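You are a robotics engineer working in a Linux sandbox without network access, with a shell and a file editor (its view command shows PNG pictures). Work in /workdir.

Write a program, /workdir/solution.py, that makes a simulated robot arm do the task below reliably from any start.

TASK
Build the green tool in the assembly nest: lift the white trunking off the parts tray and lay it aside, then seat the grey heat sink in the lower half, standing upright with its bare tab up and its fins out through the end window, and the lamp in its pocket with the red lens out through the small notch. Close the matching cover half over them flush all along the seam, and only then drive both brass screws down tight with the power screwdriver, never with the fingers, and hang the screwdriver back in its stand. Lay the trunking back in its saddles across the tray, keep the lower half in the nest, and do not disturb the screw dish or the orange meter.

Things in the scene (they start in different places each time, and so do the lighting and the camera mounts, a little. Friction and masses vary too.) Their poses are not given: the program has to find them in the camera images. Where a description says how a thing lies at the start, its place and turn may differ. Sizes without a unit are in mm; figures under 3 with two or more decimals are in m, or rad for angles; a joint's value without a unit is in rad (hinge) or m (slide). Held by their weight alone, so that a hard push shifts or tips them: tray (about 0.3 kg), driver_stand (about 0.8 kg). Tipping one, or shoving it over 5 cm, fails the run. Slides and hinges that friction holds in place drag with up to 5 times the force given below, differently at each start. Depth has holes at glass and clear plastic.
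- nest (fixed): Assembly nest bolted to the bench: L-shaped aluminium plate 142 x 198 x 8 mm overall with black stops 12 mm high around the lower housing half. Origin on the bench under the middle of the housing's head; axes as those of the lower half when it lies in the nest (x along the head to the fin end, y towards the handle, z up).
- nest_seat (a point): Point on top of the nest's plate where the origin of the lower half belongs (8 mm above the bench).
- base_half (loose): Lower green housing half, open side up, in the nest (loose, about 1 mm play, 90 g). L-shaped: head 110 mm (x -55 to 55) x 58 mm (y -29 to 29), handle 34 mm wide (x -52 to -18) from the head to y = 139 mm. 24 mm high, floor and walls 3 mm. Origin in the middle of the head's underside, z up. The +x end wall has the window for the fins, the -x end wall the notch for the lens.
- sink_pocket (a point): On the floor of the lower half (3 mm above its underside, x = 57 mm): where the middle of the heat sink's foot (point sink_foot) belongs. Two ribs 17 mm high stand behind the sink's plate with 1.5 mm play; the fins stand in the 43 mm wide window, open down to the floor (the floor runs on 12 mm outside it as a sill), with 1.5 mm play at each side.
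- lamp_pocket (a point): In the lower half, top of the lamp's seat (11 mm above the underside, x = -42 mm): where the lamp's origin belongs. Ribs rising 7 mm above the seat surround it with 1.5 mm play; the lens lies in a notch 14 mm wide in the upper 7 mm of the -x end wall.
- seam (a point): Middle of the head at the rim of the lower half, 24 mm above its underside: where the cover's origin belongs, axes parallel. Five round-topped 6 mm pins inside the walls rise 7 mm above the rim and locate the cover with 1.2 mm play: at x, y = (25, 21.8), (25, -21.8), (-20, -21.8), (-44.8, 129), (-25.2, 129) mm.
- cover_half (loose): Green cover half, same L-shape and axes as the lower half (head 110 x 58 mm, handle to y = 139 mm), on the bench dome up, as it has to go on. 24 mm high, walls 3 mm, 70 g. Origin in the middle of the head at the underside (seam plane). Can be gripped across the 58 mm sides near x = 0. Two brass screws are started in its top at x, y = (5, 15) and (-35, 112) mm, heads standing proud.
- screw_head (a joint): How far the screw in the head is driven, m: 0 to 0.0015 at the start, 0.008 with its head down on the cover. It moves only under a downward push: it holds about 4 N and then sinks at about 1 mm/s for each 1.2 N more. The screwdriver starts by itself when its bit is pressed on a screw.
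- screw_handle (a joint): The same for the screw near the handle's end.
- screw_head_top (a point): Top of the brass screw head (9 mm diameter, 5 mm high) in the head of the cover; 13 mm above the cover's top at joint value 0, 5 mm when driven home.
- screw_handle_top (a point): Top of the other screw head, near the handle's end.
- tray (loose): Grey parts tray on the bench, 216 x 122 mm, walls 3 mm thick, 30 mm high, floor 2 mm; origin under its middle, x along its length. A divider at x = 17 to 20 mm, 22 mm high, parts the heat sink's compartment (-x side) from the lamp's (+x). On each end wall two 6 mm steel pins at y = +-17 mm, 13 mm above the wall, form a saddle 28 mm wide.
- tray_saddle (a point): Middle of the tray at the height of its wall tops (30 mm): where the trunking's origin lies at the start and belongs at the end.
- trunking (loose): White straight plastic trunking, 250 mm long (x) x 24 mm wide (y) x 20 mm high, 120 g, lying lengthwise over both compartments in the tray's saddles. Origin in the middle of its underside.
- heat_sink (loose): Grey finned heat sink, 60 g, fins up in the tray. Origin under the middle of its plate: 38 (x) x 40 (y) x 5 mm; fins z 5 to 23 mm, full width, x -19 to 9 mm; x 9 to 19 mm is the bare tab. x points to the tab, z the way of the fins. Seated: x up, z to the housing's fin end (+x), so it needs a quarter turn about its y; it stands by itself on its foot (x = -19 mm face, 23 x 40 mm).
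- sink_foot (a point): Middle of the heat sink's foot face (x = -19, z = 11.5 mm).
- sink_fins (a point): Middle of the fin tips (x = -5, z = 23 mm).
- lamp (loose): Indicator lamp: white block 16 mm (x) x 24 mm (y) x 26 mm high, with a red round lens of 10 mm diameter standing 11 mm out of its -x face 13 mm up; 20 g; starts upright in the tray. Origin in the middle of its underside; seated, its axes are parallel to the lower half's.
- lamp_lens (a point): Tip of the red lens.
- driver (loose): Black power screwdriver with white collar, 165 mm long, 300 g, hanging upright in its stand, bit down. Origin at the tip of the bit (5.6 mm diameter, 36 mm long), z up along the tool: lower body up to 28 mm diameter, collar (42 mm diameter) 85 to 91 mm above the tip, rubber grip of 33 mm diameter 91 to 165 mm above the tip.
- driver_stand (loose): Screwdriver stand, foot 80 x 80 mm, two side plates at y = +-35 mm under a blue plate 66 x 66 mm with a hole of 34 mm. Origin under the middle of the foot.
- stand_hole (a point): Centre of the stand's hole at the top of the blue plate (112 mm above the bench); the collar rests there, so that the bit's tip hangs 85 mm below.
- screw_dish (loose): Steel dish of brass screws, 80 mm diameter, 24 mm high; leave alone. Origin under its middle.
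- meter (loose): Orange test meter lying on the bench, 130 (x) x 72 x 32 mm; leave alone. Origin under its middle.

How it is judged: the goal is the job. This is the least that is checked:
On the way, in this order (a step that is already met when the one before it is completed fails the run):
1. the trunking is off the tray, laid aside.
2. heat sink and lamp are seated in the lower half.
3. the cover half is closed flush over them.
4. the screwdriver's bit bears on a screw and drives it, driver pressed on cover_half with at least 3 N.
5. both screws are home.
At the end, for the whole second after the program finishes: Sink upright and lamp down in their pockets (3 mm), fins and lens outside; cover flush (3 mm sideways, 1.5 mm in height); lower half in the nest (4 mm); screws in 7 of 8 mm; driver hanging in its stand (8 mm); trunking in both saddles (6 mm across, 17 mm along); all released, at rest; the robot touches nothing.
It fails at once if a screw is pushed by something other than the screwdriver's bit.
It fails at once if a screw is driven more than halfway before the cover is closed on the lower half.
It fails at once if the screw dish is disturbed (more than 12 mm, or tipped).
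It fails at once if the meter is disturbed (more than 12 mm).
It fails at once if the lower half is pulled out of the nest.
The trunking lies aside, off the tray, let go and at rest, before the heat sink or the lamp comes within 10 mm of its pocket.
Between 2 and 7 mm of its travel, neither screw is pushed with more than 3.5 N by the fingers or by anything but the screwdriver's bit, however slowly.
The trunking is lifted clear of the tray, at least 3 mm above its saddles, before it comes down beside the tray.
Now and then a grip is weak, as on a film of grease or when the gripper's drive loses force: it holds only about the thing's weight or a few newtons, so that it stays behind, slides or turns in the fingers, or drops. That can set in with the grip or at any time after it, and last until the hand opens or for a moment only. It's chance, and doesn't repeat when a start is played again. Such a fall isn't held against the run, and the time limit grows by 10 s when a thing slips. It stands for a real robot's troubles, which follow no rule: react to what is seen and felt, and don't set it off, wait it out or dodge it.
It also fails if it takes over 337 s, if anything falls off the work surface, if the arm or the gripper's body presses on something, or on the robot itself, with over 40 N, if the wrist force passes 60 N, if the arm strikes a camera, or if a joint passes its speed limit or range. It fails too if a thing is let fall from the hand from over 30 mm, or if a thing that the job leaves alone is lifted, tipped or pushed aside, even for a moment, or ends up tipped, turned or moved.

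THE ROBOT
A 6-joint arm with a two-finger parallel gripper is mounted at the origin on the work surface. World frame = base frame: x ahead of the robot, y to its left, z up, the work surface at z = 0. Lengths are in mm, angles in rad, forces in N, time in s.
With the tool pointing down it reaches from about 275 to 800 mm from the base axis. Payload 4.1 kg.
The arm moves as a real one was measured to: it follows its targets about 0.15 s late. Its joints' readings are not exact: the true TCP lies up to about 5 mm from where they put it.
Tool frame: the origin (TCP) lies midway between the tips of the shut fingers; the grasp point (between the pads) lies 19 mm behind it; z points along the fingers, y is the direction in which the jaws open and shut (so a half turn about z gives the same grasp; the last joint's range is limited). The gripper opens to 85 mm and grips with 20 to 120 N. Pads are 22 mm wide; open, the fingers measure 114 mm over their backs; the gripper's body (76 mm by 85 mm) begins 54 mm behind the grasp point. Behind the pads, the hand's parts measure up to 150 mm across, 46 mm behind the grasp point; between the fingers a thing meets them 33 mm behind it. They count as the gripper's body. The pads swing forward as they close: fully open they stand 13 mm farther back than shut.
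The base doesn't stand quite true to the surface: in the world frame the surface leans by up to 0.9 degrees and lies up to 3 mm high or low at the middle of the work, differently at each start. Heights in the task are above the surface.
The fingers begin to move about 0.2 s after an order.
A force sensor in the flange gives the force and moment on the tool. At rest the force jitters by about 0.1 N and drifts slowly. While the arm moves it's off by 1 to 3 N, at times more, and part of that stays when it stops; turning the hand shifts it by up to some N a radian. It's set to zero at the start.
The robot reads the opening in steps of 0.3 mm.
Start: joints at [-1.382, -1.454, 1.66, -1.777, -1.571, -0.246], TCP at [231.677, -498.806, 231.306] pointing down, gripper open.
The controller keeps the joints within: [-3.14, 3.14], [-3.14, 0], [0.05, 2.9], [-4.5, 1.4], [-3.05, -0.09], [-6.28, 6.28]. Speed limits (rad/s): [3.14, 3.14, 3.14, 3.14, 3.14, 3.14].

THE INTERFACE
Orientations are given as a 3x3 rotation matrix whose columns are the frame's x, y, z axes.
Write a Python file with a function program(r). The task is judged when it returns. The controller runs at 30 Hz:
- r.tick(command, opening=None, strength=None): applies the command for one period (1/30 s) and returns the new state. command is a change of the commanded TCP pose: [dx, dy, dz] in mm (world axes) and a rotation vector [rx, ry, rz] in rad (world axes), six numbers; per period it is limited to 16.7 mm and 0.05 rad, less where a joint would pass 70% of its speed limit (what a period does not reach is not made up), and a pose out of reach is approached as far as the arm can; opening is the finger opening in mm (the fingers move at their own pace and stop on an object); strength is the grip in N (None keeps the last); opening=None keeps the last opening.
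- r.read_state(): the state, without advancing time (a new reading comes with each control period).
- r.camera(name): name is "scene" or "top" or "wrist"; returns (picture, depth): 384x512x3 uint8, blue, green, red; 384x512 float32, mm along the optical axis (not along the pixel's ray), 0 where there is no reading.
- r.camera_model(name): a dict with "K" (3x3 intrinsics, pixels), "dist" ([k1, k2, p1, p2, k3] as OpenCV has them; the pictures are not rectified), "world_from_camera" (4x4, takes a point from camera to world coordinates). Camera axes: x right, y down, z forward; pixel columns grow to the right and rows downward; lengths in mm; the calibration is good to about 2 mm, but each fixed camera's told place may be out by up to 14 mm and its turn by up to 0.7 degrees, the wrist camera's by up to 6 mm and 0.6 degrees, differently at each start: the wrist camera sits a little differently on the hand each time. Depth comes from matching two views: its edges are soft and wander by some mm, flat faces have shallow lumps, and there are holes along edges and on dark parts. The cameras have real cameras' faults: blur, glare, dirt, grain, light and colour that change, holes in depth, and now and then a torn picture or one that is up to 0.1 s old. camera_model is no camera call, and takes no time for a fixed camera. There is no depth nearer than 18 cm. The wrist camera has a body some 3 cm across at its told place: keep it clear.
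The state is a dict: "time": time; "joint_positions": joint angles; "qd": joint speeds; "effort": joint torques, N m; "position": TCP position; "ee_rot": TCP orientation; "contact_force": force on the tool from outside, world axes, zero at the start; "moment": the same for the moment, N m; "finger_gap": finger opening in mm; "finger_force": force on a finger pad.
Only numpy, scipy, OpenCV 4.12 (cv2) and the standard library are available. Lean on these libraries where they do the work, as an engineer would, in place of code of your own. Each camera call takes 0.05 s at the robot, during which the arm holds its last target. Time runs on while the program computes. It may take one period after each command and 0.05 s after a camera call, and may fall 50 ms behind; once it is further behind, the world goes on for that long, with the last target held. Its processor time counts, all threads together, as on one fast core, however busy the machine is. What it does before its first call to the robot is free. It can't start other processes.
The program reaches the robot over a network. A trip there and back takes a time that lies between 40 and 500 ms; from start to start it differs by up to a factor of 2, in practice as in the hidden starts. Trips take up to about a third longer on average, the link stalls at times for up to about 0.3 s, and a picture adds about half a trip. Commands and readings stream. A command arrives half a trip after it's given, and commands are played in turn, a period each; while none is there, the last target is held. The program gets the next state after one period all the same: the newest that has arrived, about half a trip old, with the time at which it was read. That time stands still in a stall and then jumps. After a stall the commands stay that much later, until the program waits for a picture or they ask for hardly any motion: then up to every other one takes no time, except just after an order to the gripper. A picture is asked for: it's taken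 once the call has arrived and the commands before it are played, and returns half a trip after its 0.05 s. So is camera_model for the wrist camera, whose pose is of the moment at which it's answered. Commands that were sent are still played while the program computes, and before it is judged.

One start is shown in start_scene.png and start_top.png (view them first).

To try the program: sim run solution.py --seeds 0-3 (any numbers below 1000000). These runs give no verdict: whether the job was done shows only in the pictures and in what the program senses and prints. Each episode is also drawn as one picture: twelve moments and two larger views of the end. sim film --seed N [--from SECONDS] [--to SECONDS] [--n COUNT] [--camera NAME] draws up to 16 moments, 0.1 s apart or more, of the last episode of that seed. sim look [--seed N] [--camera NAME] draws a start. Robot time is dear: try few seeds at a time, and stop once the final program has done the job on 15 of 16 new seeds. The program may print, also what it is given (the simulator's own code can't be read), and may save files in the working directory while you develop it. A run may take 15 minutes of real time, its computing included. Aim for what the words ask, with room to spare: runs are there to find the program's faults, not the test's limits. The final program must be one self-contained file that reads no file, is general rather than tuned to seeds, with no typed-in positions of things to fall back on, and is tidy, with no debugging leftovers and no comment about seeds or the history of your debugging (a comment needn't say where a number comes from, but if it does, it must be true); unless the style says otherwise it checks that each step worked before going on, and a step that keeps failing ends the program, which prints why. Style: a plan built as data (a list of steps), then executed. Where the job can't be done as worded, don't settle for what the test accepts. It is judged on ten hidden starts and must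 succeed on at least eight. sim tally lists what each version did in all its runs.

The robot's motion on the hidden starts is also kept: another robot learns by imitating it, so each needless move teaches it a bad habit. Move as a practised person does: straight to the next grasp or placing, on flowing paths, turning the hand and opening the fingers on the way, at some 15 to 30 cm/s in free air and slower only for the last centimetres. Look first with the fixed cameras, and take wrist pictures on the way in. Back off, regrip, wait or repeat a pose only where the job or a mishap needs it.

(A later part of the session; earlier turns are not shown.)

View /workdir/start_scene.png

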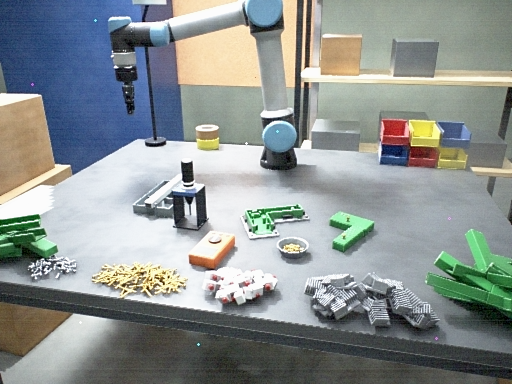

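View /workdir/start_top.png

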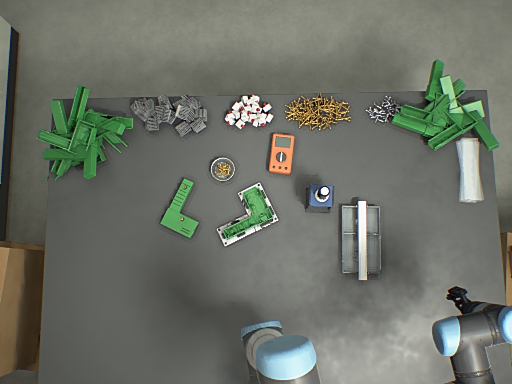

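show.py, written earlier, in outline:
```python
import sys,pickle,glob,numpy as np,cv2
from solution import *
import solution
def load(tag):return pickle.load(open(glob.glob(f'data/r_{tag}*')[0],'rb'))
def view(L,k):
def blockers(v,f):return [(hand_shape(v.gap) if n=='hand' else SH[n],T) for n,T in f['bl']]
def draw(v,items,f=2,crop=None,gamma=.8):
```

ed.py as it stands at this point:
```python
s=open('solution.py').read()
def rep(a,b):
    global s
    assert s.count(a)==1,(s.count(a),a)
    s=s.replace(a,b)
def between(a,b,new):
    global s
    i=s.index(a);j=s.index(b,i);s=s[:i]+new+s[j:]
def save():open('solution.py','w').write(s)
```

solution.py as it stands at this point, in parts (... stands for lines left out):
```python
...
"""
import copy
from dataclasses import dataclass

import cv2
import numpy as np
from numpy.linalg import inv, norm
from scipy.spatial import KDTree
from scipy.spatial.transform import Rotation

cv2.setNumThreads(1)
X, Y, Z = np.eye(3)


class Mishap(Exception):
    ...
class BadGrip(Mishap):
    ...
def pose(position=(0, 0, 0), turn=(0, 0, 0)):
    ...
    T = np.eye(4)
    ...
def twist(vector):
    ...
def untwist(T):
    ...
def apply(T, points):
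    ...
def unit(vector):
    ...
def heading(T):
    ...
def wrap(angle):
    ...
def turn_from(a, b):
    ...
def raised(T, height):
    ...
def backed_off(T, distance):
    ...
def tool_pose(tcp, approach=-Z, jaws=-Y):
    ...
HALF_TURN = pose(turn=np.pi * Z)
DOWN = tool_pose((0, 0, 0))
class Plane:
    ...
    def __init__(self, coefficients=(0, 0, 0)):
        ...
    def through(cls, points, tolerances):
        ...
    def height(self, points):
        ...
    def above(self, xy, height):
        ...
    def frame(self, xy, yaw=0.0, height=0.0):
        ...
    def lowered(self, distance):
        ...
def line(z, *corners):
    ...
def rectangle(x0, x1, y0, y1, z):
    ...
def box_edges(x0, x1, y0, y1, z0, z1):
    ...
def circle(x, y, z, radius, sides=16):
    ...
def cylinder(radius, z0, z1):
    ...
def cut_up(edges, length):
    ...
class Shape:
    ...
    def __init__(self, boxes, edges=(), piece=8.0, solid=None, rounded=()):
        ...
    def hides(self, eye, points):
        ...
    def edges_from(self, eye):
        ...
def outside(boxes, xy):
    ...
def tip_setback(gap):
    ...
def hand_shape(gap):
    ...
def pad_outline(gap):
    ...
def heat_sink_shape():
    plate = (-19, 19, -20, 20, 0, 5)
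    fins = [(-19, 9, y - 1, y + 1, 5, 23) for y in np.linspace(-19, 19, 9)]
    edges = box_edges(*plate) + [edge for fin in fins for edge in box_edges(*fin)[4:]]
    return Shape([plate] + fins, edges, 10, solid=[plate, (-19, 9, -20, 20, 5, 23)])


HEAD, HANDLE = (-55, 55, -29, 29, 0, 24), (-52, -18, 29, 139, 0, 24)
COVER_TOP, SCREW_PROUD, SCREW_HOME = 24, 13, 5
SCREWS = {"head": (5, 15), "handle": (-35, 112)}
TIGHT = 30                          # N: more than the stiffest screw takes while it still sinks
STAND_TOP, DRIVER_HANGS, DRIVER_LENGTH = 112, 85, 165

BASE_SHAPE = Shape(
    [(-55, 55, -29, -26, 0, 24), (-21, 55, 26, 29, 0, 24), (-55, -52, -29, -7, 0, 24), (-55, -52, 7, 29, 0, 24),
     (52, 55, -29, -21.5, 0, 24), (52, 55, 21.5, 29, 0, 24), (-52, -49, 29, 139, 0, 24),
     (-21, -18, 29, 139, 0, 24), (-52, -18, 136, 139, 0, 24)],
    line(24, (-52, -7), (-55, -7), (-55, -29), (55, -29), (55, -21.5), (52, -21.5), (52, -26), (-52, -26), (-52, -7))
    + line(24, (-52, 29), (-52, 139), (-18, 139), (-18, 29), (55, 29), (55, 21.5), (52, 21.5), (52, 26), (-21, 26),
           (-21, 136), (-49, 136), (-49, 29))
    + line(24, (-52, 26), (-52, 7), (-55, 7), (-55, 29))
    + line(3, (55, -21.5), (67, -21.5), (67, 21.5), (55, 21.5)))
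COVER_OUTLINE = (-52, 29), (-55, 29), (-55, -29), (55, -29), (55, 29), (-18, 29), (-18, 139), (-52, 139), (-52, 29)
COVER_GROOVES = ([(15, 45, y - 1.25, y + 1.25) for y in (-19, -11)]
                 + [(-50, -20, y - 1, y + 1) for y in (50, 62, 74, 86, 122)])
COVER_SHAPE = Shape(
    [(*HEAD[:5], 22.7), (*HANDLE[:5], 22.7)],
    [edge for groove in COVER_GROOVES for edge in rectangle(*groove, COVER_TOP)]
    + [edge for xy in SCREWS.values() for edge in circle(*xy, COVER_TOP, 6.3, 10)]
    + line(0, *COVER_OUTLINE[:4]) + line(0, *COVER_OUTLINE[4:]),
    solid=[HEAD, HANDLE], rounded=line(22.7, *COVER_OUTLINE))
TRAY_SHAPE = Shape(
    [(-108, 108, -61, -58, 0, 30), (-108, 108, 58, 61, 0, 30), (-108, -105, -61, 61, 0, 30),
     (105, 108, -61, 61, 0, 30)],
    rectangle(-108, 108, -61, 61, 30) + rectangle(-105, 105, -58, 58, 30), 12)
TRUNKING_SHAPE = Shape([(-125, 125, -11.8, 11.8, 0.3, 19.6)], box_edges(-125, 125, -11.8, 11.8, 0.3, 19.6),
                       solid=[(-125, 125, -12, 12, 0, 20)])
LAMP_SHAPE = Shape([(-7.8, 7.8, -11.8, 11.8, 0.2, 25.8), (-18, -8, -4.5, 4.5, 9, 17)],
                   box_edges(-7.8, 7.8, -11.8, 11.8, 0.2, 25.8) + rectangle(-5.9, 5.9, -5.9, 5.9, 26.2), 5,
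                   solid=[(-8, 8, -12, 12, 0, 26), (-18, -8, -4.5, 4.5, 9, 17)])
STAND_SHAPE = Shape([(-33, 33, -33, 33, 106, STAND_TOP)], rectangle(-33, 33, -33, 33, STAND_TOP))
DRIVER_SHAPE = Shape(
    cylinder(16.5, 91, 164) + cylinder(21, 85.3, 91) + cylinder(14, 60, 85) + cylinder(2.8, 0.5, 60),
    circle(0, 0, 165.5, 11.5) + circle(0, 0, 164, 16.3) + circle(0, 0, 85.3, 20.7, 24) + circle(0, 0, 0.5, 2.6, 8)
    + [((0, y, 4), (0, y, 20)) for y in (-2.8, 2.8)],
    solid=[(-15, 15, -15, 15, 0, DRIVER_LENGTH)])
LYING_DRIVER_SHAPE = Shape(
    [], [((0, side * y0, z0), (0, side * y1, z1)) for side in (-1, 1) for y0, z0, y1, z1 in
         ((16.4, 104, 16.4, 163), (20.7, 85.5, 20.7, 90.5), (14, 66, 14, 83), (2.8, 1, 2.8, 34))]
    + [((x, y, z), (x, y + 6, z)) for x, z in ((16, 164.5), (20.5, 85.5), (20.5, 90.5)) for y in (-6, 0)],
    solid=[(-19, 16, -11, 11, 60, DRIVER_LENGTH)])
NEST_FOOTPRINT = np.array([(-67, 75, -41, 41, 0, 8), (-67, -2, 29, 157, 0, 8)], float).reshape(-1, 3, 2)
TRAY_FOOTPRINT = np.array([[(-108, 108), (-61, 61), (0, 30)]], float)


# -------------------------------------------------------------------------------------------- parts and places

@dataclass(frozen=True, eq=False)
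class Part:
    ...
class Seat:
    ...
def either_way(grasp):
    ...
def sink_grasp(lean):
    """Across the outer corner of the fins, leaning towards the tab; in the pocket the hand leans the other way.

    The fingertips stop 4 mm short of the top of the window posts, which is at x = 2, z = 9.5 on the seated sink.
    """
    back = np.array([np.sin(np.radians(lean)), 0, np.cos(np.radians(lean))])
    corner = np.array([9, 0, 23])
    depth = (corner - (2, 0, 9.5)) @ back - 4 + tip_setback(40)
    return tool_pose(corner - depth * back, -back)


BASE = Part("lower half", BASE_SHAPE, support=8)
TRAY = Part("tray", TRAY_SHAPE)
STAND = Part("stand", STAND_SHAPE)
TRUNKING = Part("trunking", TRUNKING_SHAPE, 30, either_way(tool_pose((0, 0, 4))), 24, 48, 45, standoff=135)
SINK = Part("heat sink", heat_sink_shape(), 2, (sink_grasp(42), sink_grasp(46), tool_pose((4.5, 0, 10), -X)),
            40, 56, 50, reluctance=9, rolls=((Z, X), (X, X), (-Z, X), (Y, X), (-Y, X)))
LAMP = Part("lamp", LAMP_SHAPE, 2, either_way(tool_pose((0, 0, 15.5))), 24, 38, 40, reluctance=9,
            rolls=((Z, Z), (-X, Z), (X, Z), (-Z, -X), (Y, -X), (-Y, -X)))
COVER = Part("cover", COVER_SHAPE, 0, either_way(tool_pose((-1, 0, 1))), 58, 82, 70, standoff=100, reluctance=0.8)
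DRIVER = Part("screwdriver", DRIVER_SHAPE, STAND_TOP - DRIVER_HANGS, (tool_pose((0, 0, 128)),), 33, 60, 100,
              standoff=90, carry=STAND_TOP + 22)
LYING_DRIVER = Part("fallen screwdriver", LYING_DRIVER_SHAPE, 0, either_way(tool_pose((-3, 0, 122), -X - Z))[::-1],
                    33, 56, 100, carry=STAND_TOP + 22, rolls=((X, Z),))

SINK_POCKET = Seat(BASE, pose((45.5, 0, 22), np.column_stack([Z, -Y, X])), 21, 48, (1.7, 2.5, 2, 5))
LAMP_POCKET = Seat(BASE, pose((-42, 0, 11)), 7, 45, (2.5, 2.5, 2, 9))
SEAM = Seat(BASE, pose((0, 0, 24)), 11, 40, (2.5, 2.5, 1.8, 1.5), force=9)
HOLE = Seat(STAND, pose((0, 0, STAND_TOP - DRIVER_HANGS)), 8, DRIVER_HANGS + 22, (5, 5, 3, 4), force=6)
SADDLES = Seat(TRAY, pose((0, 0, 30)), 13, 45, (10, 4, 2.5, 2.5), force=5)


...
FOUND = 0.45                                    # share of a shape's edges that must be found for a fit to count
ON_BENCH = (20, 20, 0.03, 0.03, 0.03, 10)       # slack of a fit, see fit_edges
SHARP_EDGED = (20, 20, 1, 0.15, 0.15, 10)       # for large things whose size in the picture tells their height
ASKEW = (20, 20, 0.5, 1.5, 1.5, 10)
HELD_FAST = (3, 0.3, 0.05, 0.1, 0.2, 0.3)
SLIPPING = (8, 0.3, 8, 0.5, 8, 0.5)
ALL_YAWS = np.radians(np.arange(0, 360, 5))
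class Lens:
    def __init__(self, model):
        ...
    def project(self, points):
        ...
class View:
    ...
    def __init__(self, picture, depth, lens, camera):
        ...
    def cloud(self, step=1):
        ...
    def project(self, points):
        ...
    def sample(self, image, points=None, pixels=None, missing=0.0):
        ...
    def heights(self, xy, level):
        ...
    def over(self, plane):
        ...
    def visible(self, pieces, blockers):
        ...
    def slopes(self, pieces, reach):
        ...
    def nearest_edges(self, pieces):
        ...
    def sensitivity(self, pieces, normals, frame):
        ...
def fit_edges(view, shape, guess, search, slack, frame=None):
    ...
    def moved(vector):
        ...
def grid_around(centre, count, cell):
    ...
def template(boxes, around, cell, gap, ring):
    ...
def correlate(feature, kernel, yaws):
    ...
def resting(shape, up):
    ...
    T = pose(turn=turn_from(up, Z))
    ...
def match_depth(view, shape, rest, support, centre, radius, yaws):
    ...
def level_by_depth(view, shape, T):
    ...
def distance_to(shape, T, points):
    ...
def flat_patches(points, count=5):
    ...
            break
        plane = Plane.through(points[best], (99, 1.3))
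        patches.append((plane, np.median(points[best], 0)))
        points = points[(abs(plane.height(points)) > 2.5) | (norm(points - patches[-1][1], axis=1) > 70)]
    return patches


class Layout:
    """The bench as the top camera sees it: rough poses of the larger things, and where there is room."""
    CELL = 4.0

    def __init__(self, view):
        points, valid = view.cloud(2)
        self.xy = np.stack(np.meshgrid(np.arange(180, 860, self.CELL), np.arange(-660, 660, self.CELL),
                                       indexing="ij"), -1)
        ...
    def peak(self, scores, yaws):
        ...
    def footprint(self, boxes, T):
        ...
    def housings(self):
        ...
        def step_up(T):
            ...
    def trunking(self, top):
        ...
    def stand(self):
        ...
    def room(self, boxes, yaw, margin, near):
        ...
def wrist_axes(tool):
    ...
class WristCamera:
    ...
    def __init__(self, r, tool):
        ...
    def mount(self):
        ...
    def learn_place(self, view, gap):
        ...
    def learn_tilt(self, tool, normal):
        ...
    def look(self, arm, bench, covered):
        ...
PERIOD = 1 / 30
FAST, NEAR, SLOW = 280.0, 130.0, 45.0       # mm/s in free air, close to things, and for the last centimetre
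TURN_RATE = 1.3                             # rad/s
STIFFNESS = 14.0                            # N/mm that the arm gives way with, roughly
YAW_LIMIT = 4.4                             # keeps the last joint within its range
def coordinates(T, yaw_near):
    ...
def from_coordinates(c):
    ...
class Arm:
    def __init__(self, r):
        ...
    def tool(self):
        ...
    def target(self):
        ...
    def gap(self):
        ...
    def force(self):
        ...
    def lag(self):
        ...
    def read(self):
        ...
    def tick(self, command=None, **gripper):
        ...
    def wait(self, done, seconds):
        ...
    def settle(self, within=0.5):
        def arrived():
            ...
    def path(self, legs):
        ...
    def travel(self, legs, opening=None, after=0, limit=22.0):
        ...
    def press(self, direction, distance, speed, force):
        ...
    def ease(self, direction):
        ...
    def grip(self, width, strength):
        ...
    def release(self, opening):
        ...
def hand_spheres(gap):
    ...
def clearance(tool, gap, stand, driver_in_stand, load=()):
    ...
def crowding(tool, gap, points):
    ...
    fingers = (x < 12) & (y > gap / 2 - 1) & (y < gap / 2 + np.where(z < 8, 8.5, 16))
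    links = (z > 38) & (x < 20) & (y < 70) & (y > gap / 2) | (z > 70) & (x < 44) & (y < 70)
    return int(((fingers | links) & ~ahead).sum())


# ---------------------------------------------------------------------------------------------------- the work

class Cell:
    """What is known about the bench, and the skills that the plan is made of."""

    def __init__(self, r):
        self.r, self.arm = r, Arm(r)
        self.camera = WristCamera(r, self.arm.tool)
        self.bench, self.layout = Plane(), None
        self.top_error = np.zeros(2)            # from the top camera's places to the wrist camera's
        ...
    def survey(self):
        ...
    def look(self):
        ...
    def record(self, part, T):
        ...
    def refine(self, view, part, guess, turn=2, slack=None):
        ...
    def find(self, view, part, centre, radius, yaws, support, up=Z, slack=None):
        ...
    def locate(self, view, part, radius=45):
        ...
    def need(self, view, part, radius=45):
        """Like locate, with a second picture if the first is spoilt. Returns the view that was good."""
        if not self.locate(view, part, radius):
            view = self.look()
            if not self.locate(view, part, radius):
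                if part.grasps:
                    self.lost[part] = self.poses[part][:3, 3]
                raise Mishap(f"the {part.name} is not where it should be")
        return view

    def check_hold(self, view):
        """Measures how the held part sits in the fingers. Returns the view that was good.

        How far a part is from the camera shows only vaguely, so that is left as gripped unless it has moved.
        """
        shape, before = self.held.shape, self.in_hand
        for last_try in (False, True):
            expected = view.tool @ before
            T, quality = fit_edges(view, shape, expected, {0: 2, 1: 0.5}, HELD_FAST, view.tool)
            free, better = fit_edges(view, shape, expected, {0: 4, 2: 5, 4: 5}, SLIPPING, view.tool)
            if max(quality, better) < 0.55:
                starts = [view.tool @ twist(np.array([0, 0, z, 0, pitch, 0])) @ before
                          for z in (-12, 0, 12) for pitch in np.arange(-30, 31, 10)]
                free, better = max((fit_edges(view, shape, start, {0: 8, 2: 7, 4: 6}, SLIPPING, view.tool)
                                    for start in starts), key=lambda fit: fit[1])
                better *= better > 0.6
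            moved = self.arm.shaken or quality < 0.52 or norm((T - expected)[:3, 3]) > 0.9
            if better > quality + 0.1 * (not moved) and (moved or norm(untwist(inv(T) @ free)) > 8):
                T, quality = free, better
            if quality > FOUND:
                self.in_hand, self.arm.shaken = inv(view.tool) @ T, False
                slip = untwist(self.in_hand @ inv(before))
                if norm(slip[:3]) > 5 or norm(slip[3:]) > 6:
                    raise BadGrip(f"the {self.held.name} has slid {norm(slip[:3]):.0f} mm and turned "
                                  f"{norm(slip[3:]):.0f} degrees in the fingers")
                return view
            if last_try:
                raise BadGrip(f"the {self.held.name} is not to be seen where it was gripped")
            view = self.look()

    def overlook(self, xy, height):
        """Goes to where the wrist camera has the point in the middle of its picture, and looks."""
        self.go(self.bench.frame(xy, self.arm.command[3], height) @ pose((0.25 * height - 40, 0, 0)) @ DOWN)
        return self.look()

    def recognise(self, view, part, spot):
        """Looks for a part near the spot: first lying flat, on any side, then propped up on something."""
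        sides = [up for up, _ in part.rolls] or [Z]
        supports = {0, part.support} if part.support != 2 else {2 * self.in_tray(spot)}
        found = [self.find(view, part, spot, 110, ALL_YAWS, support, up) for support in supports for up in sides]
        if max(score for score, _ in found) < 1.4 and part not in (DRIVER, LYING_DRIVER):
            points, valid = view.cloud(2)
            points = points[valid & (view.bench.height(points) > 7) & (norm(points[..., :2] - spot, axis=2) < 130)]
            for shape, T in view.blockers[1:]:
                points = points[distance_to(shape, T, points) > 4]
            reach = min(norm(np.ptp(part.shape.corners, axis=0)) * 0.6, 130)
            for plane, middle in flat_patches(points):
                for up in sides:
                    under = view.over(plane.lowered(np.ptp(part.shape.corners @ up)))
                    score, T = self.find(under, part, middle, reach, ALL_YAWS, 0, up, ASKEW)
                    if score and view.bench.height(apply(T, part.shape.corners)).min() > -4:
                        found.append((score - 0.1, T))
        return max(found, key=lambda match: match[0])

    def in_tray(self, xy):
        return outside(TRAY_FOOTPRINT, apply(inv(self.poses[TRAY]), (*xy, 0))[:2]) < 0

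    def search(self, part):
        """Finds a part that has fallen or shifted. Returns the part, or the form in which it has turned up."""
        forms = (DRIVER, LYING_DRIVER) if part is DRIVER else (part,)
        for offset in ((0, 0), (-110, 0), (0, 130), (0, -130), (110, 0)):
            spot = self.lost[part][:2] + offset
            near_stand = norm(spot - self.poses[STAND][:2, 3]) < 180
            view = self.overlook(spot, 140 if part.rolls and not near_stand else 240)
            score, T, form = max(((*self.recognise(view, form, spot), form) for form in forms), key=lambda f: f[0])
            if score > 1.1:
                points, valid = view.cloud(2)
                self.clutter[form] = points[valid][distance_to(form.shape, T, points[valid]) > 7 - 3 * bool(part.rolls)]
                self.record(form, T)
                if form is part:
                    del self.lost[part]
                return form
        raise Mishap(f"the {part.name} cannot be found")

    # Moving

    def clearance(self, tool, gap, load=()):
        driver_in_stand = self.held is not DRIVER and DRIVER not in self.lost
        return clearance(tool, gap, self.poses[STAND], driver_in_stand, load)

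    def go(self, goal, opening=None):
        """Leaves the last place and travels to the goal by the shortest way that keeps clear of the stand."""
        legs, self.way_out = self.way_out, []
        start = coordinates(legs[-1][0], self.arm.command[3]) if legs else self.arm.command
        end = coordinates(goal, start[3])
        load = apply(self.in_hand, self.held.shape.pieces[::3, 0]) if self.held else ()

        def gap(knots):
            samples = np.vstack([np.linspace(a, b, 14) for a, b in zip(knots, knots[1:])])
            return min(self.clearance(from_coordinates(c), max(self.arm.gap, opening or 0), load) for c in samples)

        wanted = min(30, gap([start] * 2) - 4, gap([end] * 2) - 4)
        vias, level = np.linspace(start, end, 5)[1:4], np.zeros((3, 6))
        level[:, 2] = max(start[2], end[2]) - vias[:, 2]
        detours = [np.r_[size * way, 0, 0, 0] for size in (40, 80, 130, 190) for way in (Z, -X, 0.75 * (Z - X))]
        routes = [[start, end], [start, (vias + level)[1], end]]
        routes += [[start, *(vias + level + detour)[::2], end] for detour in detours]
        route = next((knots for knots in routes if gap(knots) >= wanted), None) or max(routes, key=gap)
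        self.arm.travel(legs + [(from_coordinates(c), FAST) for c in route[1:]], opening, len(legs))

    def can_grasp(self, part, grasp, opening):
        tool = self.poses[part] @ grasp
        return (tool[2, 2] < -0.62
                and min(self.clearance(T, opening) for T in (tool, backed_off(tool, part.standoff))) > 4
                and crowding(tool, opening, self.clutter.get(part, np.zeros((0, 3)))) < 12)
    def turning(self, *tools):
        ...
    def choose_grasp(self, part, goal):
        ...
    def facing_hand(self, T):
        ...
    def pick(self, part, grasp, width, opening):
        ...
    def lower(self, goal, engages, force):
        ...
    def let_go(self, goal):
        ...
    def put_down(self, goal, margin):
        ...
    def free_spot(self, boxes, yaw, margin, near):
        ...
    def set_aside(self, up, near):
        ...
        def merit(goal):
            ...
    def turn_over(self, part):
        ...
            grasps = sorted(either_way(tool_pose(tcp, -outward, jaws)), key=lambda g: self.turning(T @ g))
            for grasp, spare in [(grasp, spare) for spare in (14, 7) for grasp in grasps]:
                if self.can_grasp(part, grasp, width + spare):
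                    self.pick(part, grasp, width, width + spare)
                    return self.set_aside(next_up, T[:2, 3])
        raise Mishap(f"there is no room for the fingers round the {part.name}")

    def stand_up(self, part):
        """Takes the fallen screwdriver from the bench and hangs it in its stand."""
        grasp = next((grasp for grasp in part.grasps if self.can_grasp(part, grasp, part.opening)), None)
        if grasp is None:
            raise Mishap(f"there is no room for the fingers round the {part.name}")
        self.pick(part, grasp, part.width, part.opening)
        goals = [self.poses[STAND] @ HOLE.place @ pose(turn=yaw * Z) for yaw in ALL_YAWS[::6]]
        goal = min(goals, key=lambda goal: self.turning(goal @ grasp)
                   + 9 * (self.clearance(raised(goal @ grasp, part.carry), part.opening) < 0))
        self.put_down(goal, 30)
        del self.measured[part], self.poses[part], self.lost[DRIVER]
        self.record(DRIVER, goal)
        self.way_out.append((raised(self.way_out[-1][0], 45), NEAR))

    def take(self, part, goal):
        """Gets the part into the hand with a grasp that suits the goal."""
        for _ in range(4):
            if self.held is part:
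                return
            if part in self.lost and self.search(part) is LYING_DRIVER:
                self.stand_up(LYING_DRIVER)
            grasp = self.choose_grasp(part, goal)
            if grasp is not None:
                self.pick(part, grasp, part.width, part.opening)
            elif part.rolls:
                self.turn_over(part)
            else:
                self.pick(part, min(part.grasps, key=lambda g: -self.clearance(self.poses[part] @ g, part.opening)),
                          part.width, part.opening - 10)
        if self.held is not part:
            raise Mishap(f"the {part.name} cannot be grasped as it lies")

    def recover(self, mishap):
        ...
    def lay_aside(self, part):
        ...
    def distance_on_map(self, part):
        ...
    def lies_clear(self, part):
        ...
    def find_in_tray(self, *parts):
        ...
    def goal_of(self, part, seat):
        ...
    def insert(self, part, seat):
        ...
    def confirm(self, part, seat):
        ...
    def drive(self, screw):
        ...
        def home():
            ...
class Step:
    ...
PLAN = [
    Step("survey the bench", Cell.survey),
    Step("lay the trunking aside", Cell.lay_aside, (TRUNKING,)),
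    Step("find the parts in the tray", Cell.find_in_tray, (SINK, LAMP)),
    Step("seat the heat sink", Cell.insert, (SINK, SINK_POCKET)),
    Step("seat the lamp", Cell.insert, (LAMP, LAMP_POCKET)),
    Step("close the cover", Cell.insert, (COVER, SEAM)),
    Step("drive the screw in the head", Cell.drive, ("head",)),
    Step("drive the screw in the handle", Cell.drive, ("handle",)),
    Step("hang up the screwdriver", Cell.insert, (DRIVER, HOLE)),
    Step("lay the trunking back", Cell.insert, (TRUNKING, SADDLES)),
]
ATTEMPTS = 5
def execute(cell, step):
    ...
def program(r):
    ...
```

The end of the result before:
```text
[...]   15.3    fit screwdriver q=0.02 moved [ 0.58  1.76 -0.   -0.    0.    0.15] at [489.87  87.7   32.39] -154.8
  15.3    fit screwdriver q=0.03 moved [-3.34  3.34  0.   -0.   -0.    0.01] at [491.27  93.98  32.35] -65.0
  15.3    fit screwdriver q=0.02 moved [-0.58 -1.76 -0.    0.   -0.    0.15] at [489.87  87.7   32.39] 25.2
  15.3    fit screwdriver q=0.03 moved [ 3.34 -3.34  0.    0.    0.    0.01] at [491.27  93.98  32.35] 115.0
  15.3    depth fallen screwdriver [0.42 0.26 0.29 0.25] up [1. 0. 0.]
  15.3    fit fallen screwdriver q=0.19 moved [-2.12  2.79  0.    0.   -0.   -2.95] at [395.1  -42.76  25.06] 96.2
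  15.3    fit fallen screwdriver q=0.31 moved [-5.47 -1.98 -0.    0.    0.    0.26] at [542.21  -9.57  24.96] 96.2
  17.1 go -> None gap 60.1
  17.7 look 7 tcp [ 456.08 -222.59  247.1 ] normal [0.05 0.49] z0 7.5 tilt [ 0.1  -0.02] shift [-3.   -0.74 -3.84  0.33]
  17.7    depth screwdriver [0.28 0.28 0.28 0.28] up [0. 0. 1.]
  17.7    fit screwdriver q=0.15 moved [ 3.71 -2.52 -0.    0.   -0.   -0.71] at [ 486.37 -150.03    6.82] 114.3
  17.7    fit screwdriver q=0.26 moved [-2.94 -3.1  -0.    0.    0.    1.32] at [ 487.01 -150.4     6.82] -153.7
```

```bash
cd /workdir && cat > t1.py <<'E'
from show import *
ims=[]
for tag,ks in (('19952',(4,5,7,8)),('19973',(4,5,7,8))):
    L=load(tag)
    for k in ks:
        v=view(L,k);ims.append(v.picture.astype(np.uint8))
    for k in ks:
        v=view(L,k);p,ok=v.cloud();h=np.clip(v.bench.height(p),0,60)*4*ok;im=cv2.applyColorMap(h.astype(np.uint8),cv2.COLORMAP_JET);im[~ok]=0;ims.append(im)
cv2.imwrite('m.png',tile(ims,4))
E
python3 t1.py
```

View /workdir/m.png

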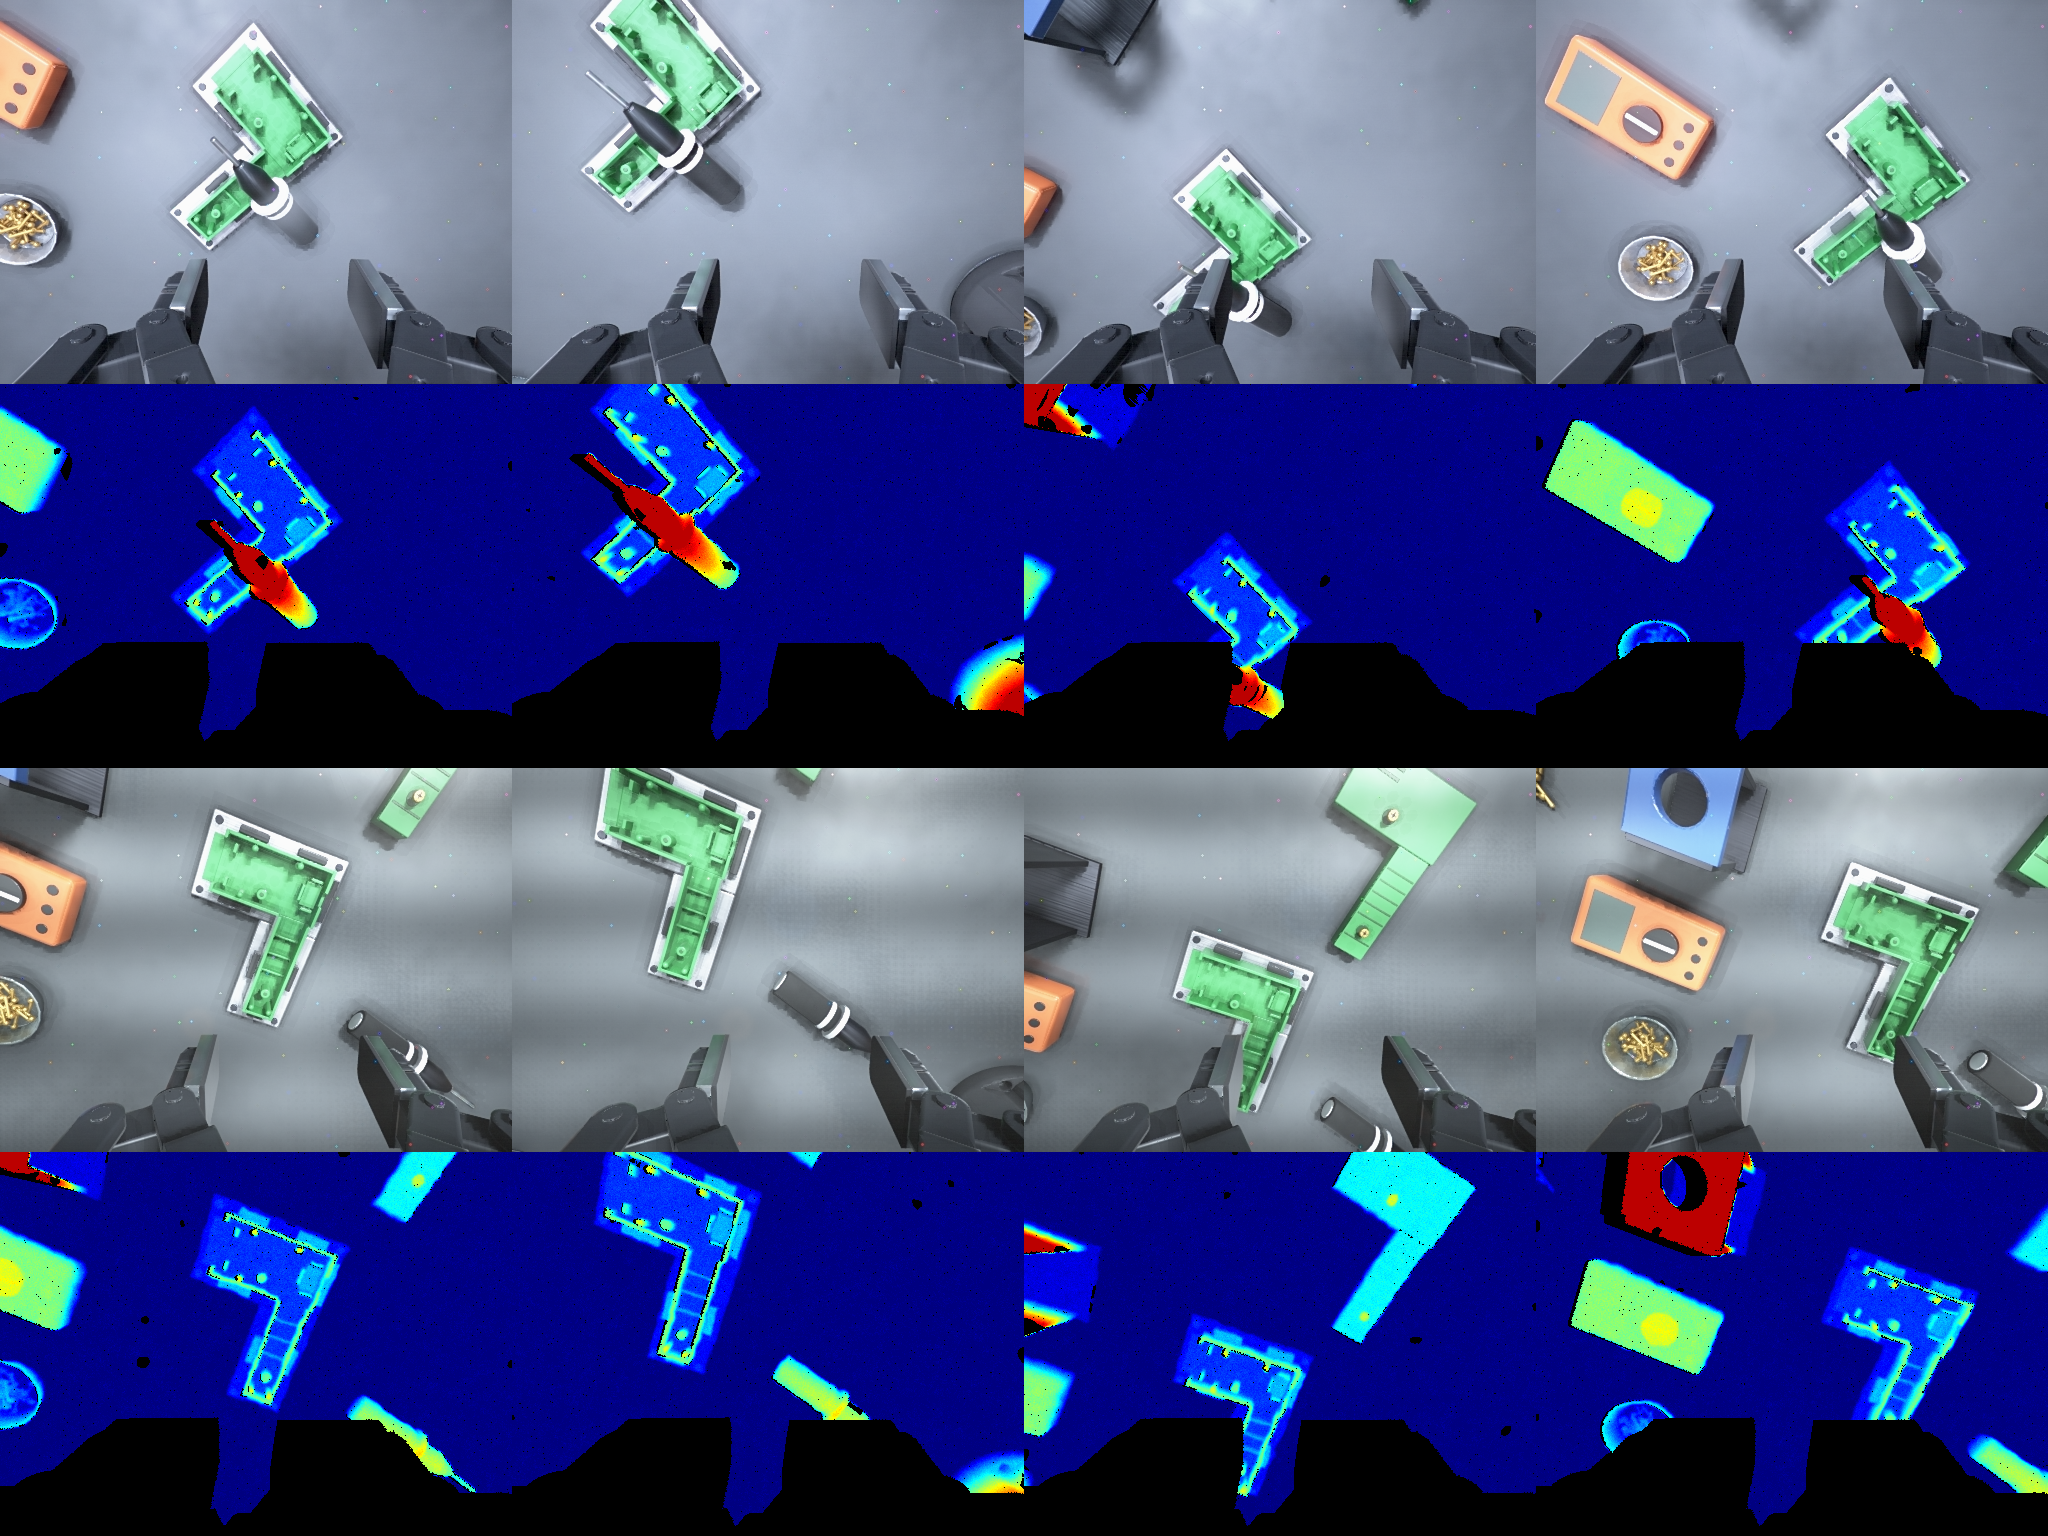

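```bash
cd /workdir && cp solution.py sol_before_driver.py && cat > e1.py <<'E'
from ed import *
import ed
rep("from scipy.spatial import KDTree\n","from scipy import ndimage\nfrom scipy.optimize import least_squares\nfrom scipy.spatial import KDTree\n")
between("LYING_DRIVER_SHAPE = Shape(","NEST_FOOTPRINT =",
'''DRIVER_PROFILE = (0, 36, 37, 62, 84, 85, 91, 92, 165), (2.8, 2.8, 6, 14, 14, 21, 21, 16.5, 16.5)     # z and radius
DRIVER_MIDDLE = pose(DRIVER_LENGTH / 2 * Z)             # the frame of the fallen screwdriver, whose x points up
FALLEN_BULK = (-19, 16, -16, 16, -DRIVER_LENGTH / 2, DRIVER_LENGTH / 2)
FALLEN_DRIVER_SHAPE = Shape([FALLEN_BULK], box_edges(*FALLEN_BULK))
''')
between("LYING_DRIVER = Part(","SINK_POCKET =",
'''FALLEN_DRIVER = Part("fallen screwdriver", FALLEN_DRIVER_SHAPE, 0,
                     (tool_pose((-3, 0, 40), -X - Z, Y), *either_way(tool_pose((-8, 0, 32), -X))),
                     33, 56, 100, carry=STAND_TOP + 22)

''')
rep('''class Layout:
''','''def fit_fallen_driver(points):
    """Fits the screwdriver's round profile to points. Returns the share of them that lie on it, and its pose."""
    def misses(vector, start):
        local = apply(DRIVER_MIDDLE @ inv(start @ twist(np.r_[vector, 0])), points)
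        beyond = abs(local[:, 2] - np.clip(local[:, 2], 0, DRIVER_LENGTH))
        return norm(local[:, :2], axis=1) - np.interp(local[:, 2], *DRIVER_PROFILE) + beyond

    middle, fits = points.mean(0), []
    axis = np.linalg.svd(points - middle, full_matrices=False)[2][0]
    for z in (axis, -axis):
        x = unit(Z - z * z[2])
        start = pose(middle - 11 * x - 24 * z, np.column_stack([x, np.cross(z, x), z]))
        fit = least_squares(misses, np.zeros(5), loss="soft_l1", max_nfev=20, args=(start,))
        fits.append((fit.cost, np.mean(abs(fit.fun) < 2.5), start @ twist(np.r_[fit.x, 0])))
    return min(fits, key=lambda fit: fit[0])[1:]


class Layout:
''')
rep('''        self.go(self.bench.frame(xy, self.arm.command[3], height) @ pose((0.25 * height - 40, 0, 0)) @ DOWN)
''','''        tool = self.bench.frame(xy, self.arm.command[3], height) @ pose((0.25 * height - 40, 0, 0)) @ DOWN
        tool[:2, 3] = unit(tool[:2, 3]) * np.clip(norm(tool[:2, 3]), 300, 750)
        self.go(tool)
''')
rep(" < 1.4 and part not in (DRIVER, LYING_DRIVER):"," < 1.4:")
between("    def search(self, part):","    # Moving",
'''    def search(self, part):
        """Finds a part that has fallen or shifted."""
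        for offset in SEARCH_PATTERN:
            spot = self.lost[part][:2] + offset
            near_stand = norm(spot - self.poses[STAND][:2, 3]) < 180
            view = self.overlook(spot, 140 if part.rolls and not near_stand else 240)
            score, T = self.recognise(view, part, spot)
            if score > 1.1:
                del self.lost[part]
                return self.record_with_clutter(view, part, T)
        raise Mishap(f"the {part.name} cannot be found")

    def record_with_clutter(self, view, part, T):
        points, valid = view.cloud(2)
        self.clutter[part] = points[valid][distance_to(part.shape, T, points[valid]) > (4 if part.rolls else 7)]
        self.record(part, T)

    def recognise_driver(self, view):
        """Fits the screwdriver to each long, colourless lump in the depth that no known thing accounts for."""
        points, strange = view.cloud(2)
        heights, colours = view.bench.height(points), view.picture[::2, ::2]
        strange &= (heights > 12) & (np.ptp(colours, axis=2) < 45) & (norm(points[..., :2], axis=2) > 200)
        for footprint, part, top in ((NEST_FOOTPRINT, BASE, 24), (STAND_SHAPE.boxes * 1.2, STAND, STAND_TOP + 4)):
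            strange &= (outside(footprint, apply(inv(self.poses[part]), points)[..., :2]) > 4) | (heights > top)
        for shape, T in view.blockers[1:]:
            strange[strange] = distance_to(shape, T, points[strange]) > 4
        labels, count = ndimage.label(ndimage.binary_closing(strange))
        lumps = [points[strange & (labels == label)] for label in range(1, count + 1)]
        fits = [fit_fallen_driver(lump) for lump in lumps if len(lump) > 120 and norm(np.ptp(lump, axis=0)) > 60]
        return max(fits, key=lambda fit: fit[0], default=(0, None))

    def search_driver(self):
        """Finds the screwdriver after a fall, then measures it from straight above."""
        for offset in SEARCH_PATTERN:
            share, T = self.recognise_driver(self.overlook(self.lost[DRIVER][:2] + 1.5 * offset, 250))
            if share > 0.6:
                view = self.overlook(T[:2, 3] + (20, 0), 230)
                share, T = self.recognise_driver(view)
                if share > 0.7:
                    return self.record_with_clutter(view, FALLEN_DRIVER, T)
        raise Mishap("the screwdriver cannot be found")

''')
rep('''class Cell:
''','''SEARCH_PATTERN = np.array([(0, 0), (-110, 0), (0, 130), (0, -130), (110, 0)])      # round the place of a fall


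class Cell:
''')
rep('''        view = self.look()
        if part is not LYING_DRIVER:
            view = self.need(view, part)
        if TRAY not in self.measured:
            view = self.need(view, TRAY)
''','''        view = None if part is FALLEN_DRIVER else self.need(self.look(), part)
        if TRAY not in self.measured:
            view = self.need(view, TRAY)
''')
between("    def stand_up(self, part):","    def take(self, part, goal):",
'''    def stand_up_driver(self):
        """Hangs the fallen screwdriver in its stand; if it lies awkwardly for that, lays it in the open first."""
        part, leaning = FALLEN_DRIVER, FALLEN_DRIVER.grasps[0]
        self.measured.pop(part, None)
        self.search_driver()
        grasps = [leaning, *sorted(part.grasps[1:], key=lambda grasp: self.turning(self.poses[part] @ grasp))]
        grasp = next((grasp for grasp in grasps if self.can_grasp(part, grasp, part.opening)), None)
        if grasp is None:
            raise Mishap(f"there is no room for the fingers round the {part.name}")
        self.pick(part, grasp, part.width, part.opening)
        if grasp is not leaning:
            self.set_aside(X, self.poses[part][:2, 3])
            self.lost[DRIVER] = self.poses[part][:3, 3]
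            return
        goals = [self.poses[STAND] @ HOLE.place @ DRIVER_MIDDLE @ pose(turn=yaw * Z) for yaw in ALL_YAWS[::6]]
        goal = min(goals, key=lambda goal: self.turning(goal @ grasp) + 9 * any(
            self.clearance(raised(goal @ grasp, height), part.opening) < 0 for height in (0, part.carry)))
        self.put_down(goal, 30)
        self.way_out.append((raised(self.way_out[-1][0], 45), NEAR))
        del self.measured[part], self.lost[DRIVER]
        self.record(DRIVER, goal @ inv(DRIVER_MIDDLE))

''')
rep('''            if part in self.lost and self.search(part) is LYING_DRIVER:
                self.stand_up(LYING_DRIVER)
            grasp''','''            if part is DRIVER and part in self.lost:
                self.stand_up_driver()
                continue
            if part in self.lost:
                self.search(part)
            grasp''')
ed.s=ed.s.replace("LYING_DRIVER","FALLEN_DRIVER")
save()
E
python3 e1.py && sed -i 's/LYING_DRIVER/FALLEN_DRIVER/g' devtail.py show.py && cat > t2.py <<'E'
from show import *
import time
g=FALLEN_DRIVER.grasps[0];print('camera side in driver frame',g[:3,0])
for tag in ('19952','19973'):
    L=load(tag);c=Cell.__new__(Cell)
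    P={f['name']:f['T'] for f in L['fits'] if f['k'] in(2,3)};c.poses={BASE:P['lower half'],STAND:P['stand']}
    for k in range(4,9):
        v=view(L,k);v.blockers+=[(BASE_SHAPE,c.poses[BASE]),(STAND_SHAPE,c.poses[STAND])];t=time.process_time()
        s,T=c.recognise_driver(v);print(tag,k,round(s,2),None if T is None else (T[:3,3],T[:3,2],T[:3,0]),round(time.process_time()-t,2))
E
python3 t2.py
```

```text
camera side in driver frame [-0.71  0.    0.71]
19952 4 0.81 (array([438.84, -21.67,  54.15]), array([-0.8 ,  0.4 , -0.44]), array([-0.4 ,  0.19,  0.9 ])) 0.34
19952 5 0.81 (array([437.74, -22.79,  54.14]), array([-0.81,  0.4 , -0.44]), array([-0.39,  0.19,  0.9 ])) 0.24
19952 6 0.81 (array([437.53, -21.18,  53.55]), array([-0.8 ,  0.41, -0.43]), array([-0.39,  0.2 ,  0.9 ])) 0.26
19952 7 0.9 (array([433.28, -19.33,  51.25]), array([-0.8 ,  0.42, -0.44]), array([-0.39,  0.21,  0.9 ])) 0.16
19952 8 0.69 (array([414.27,  -9.8 ,  43.51]), array([ 0.87, -0.38,  0.3 ]), array([-0.28,  0.12,  0.95])) 0.47
19973 4 0.9 (array([242.79, -31.4 ,  27.6 ]), array([ 0.98, -0.19, -0.06]), array([ 0.06, -0.01,  1.  ])) 0.51
19973 5 0.82 (array([305.9 , -45.07,  24.76]), array([-0.98,  0.2 ,  0.02]), array([ 0.02, -0.  ,  1.  ])) 0.15
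19973 6 0.79 (array([305.29, -42.73,  25.01]), array([-0.98,  0.19,  0.02]), array([ 0.02, -0.  ,  1.  ])) 0.33
19973 7 0.88 (array([ 460.43, -381.23,   17.76]), array([-0.96, -0.29, -0.02]), array([-0.02, -0.01,  1.  ])) 0.12
19973 8 0.8 (array([320.48, -45.94,  22.76]), array([-0.98,  0.19,  0.06]), array([ 0.06, -0.01,  1.  ])) 0.35
```

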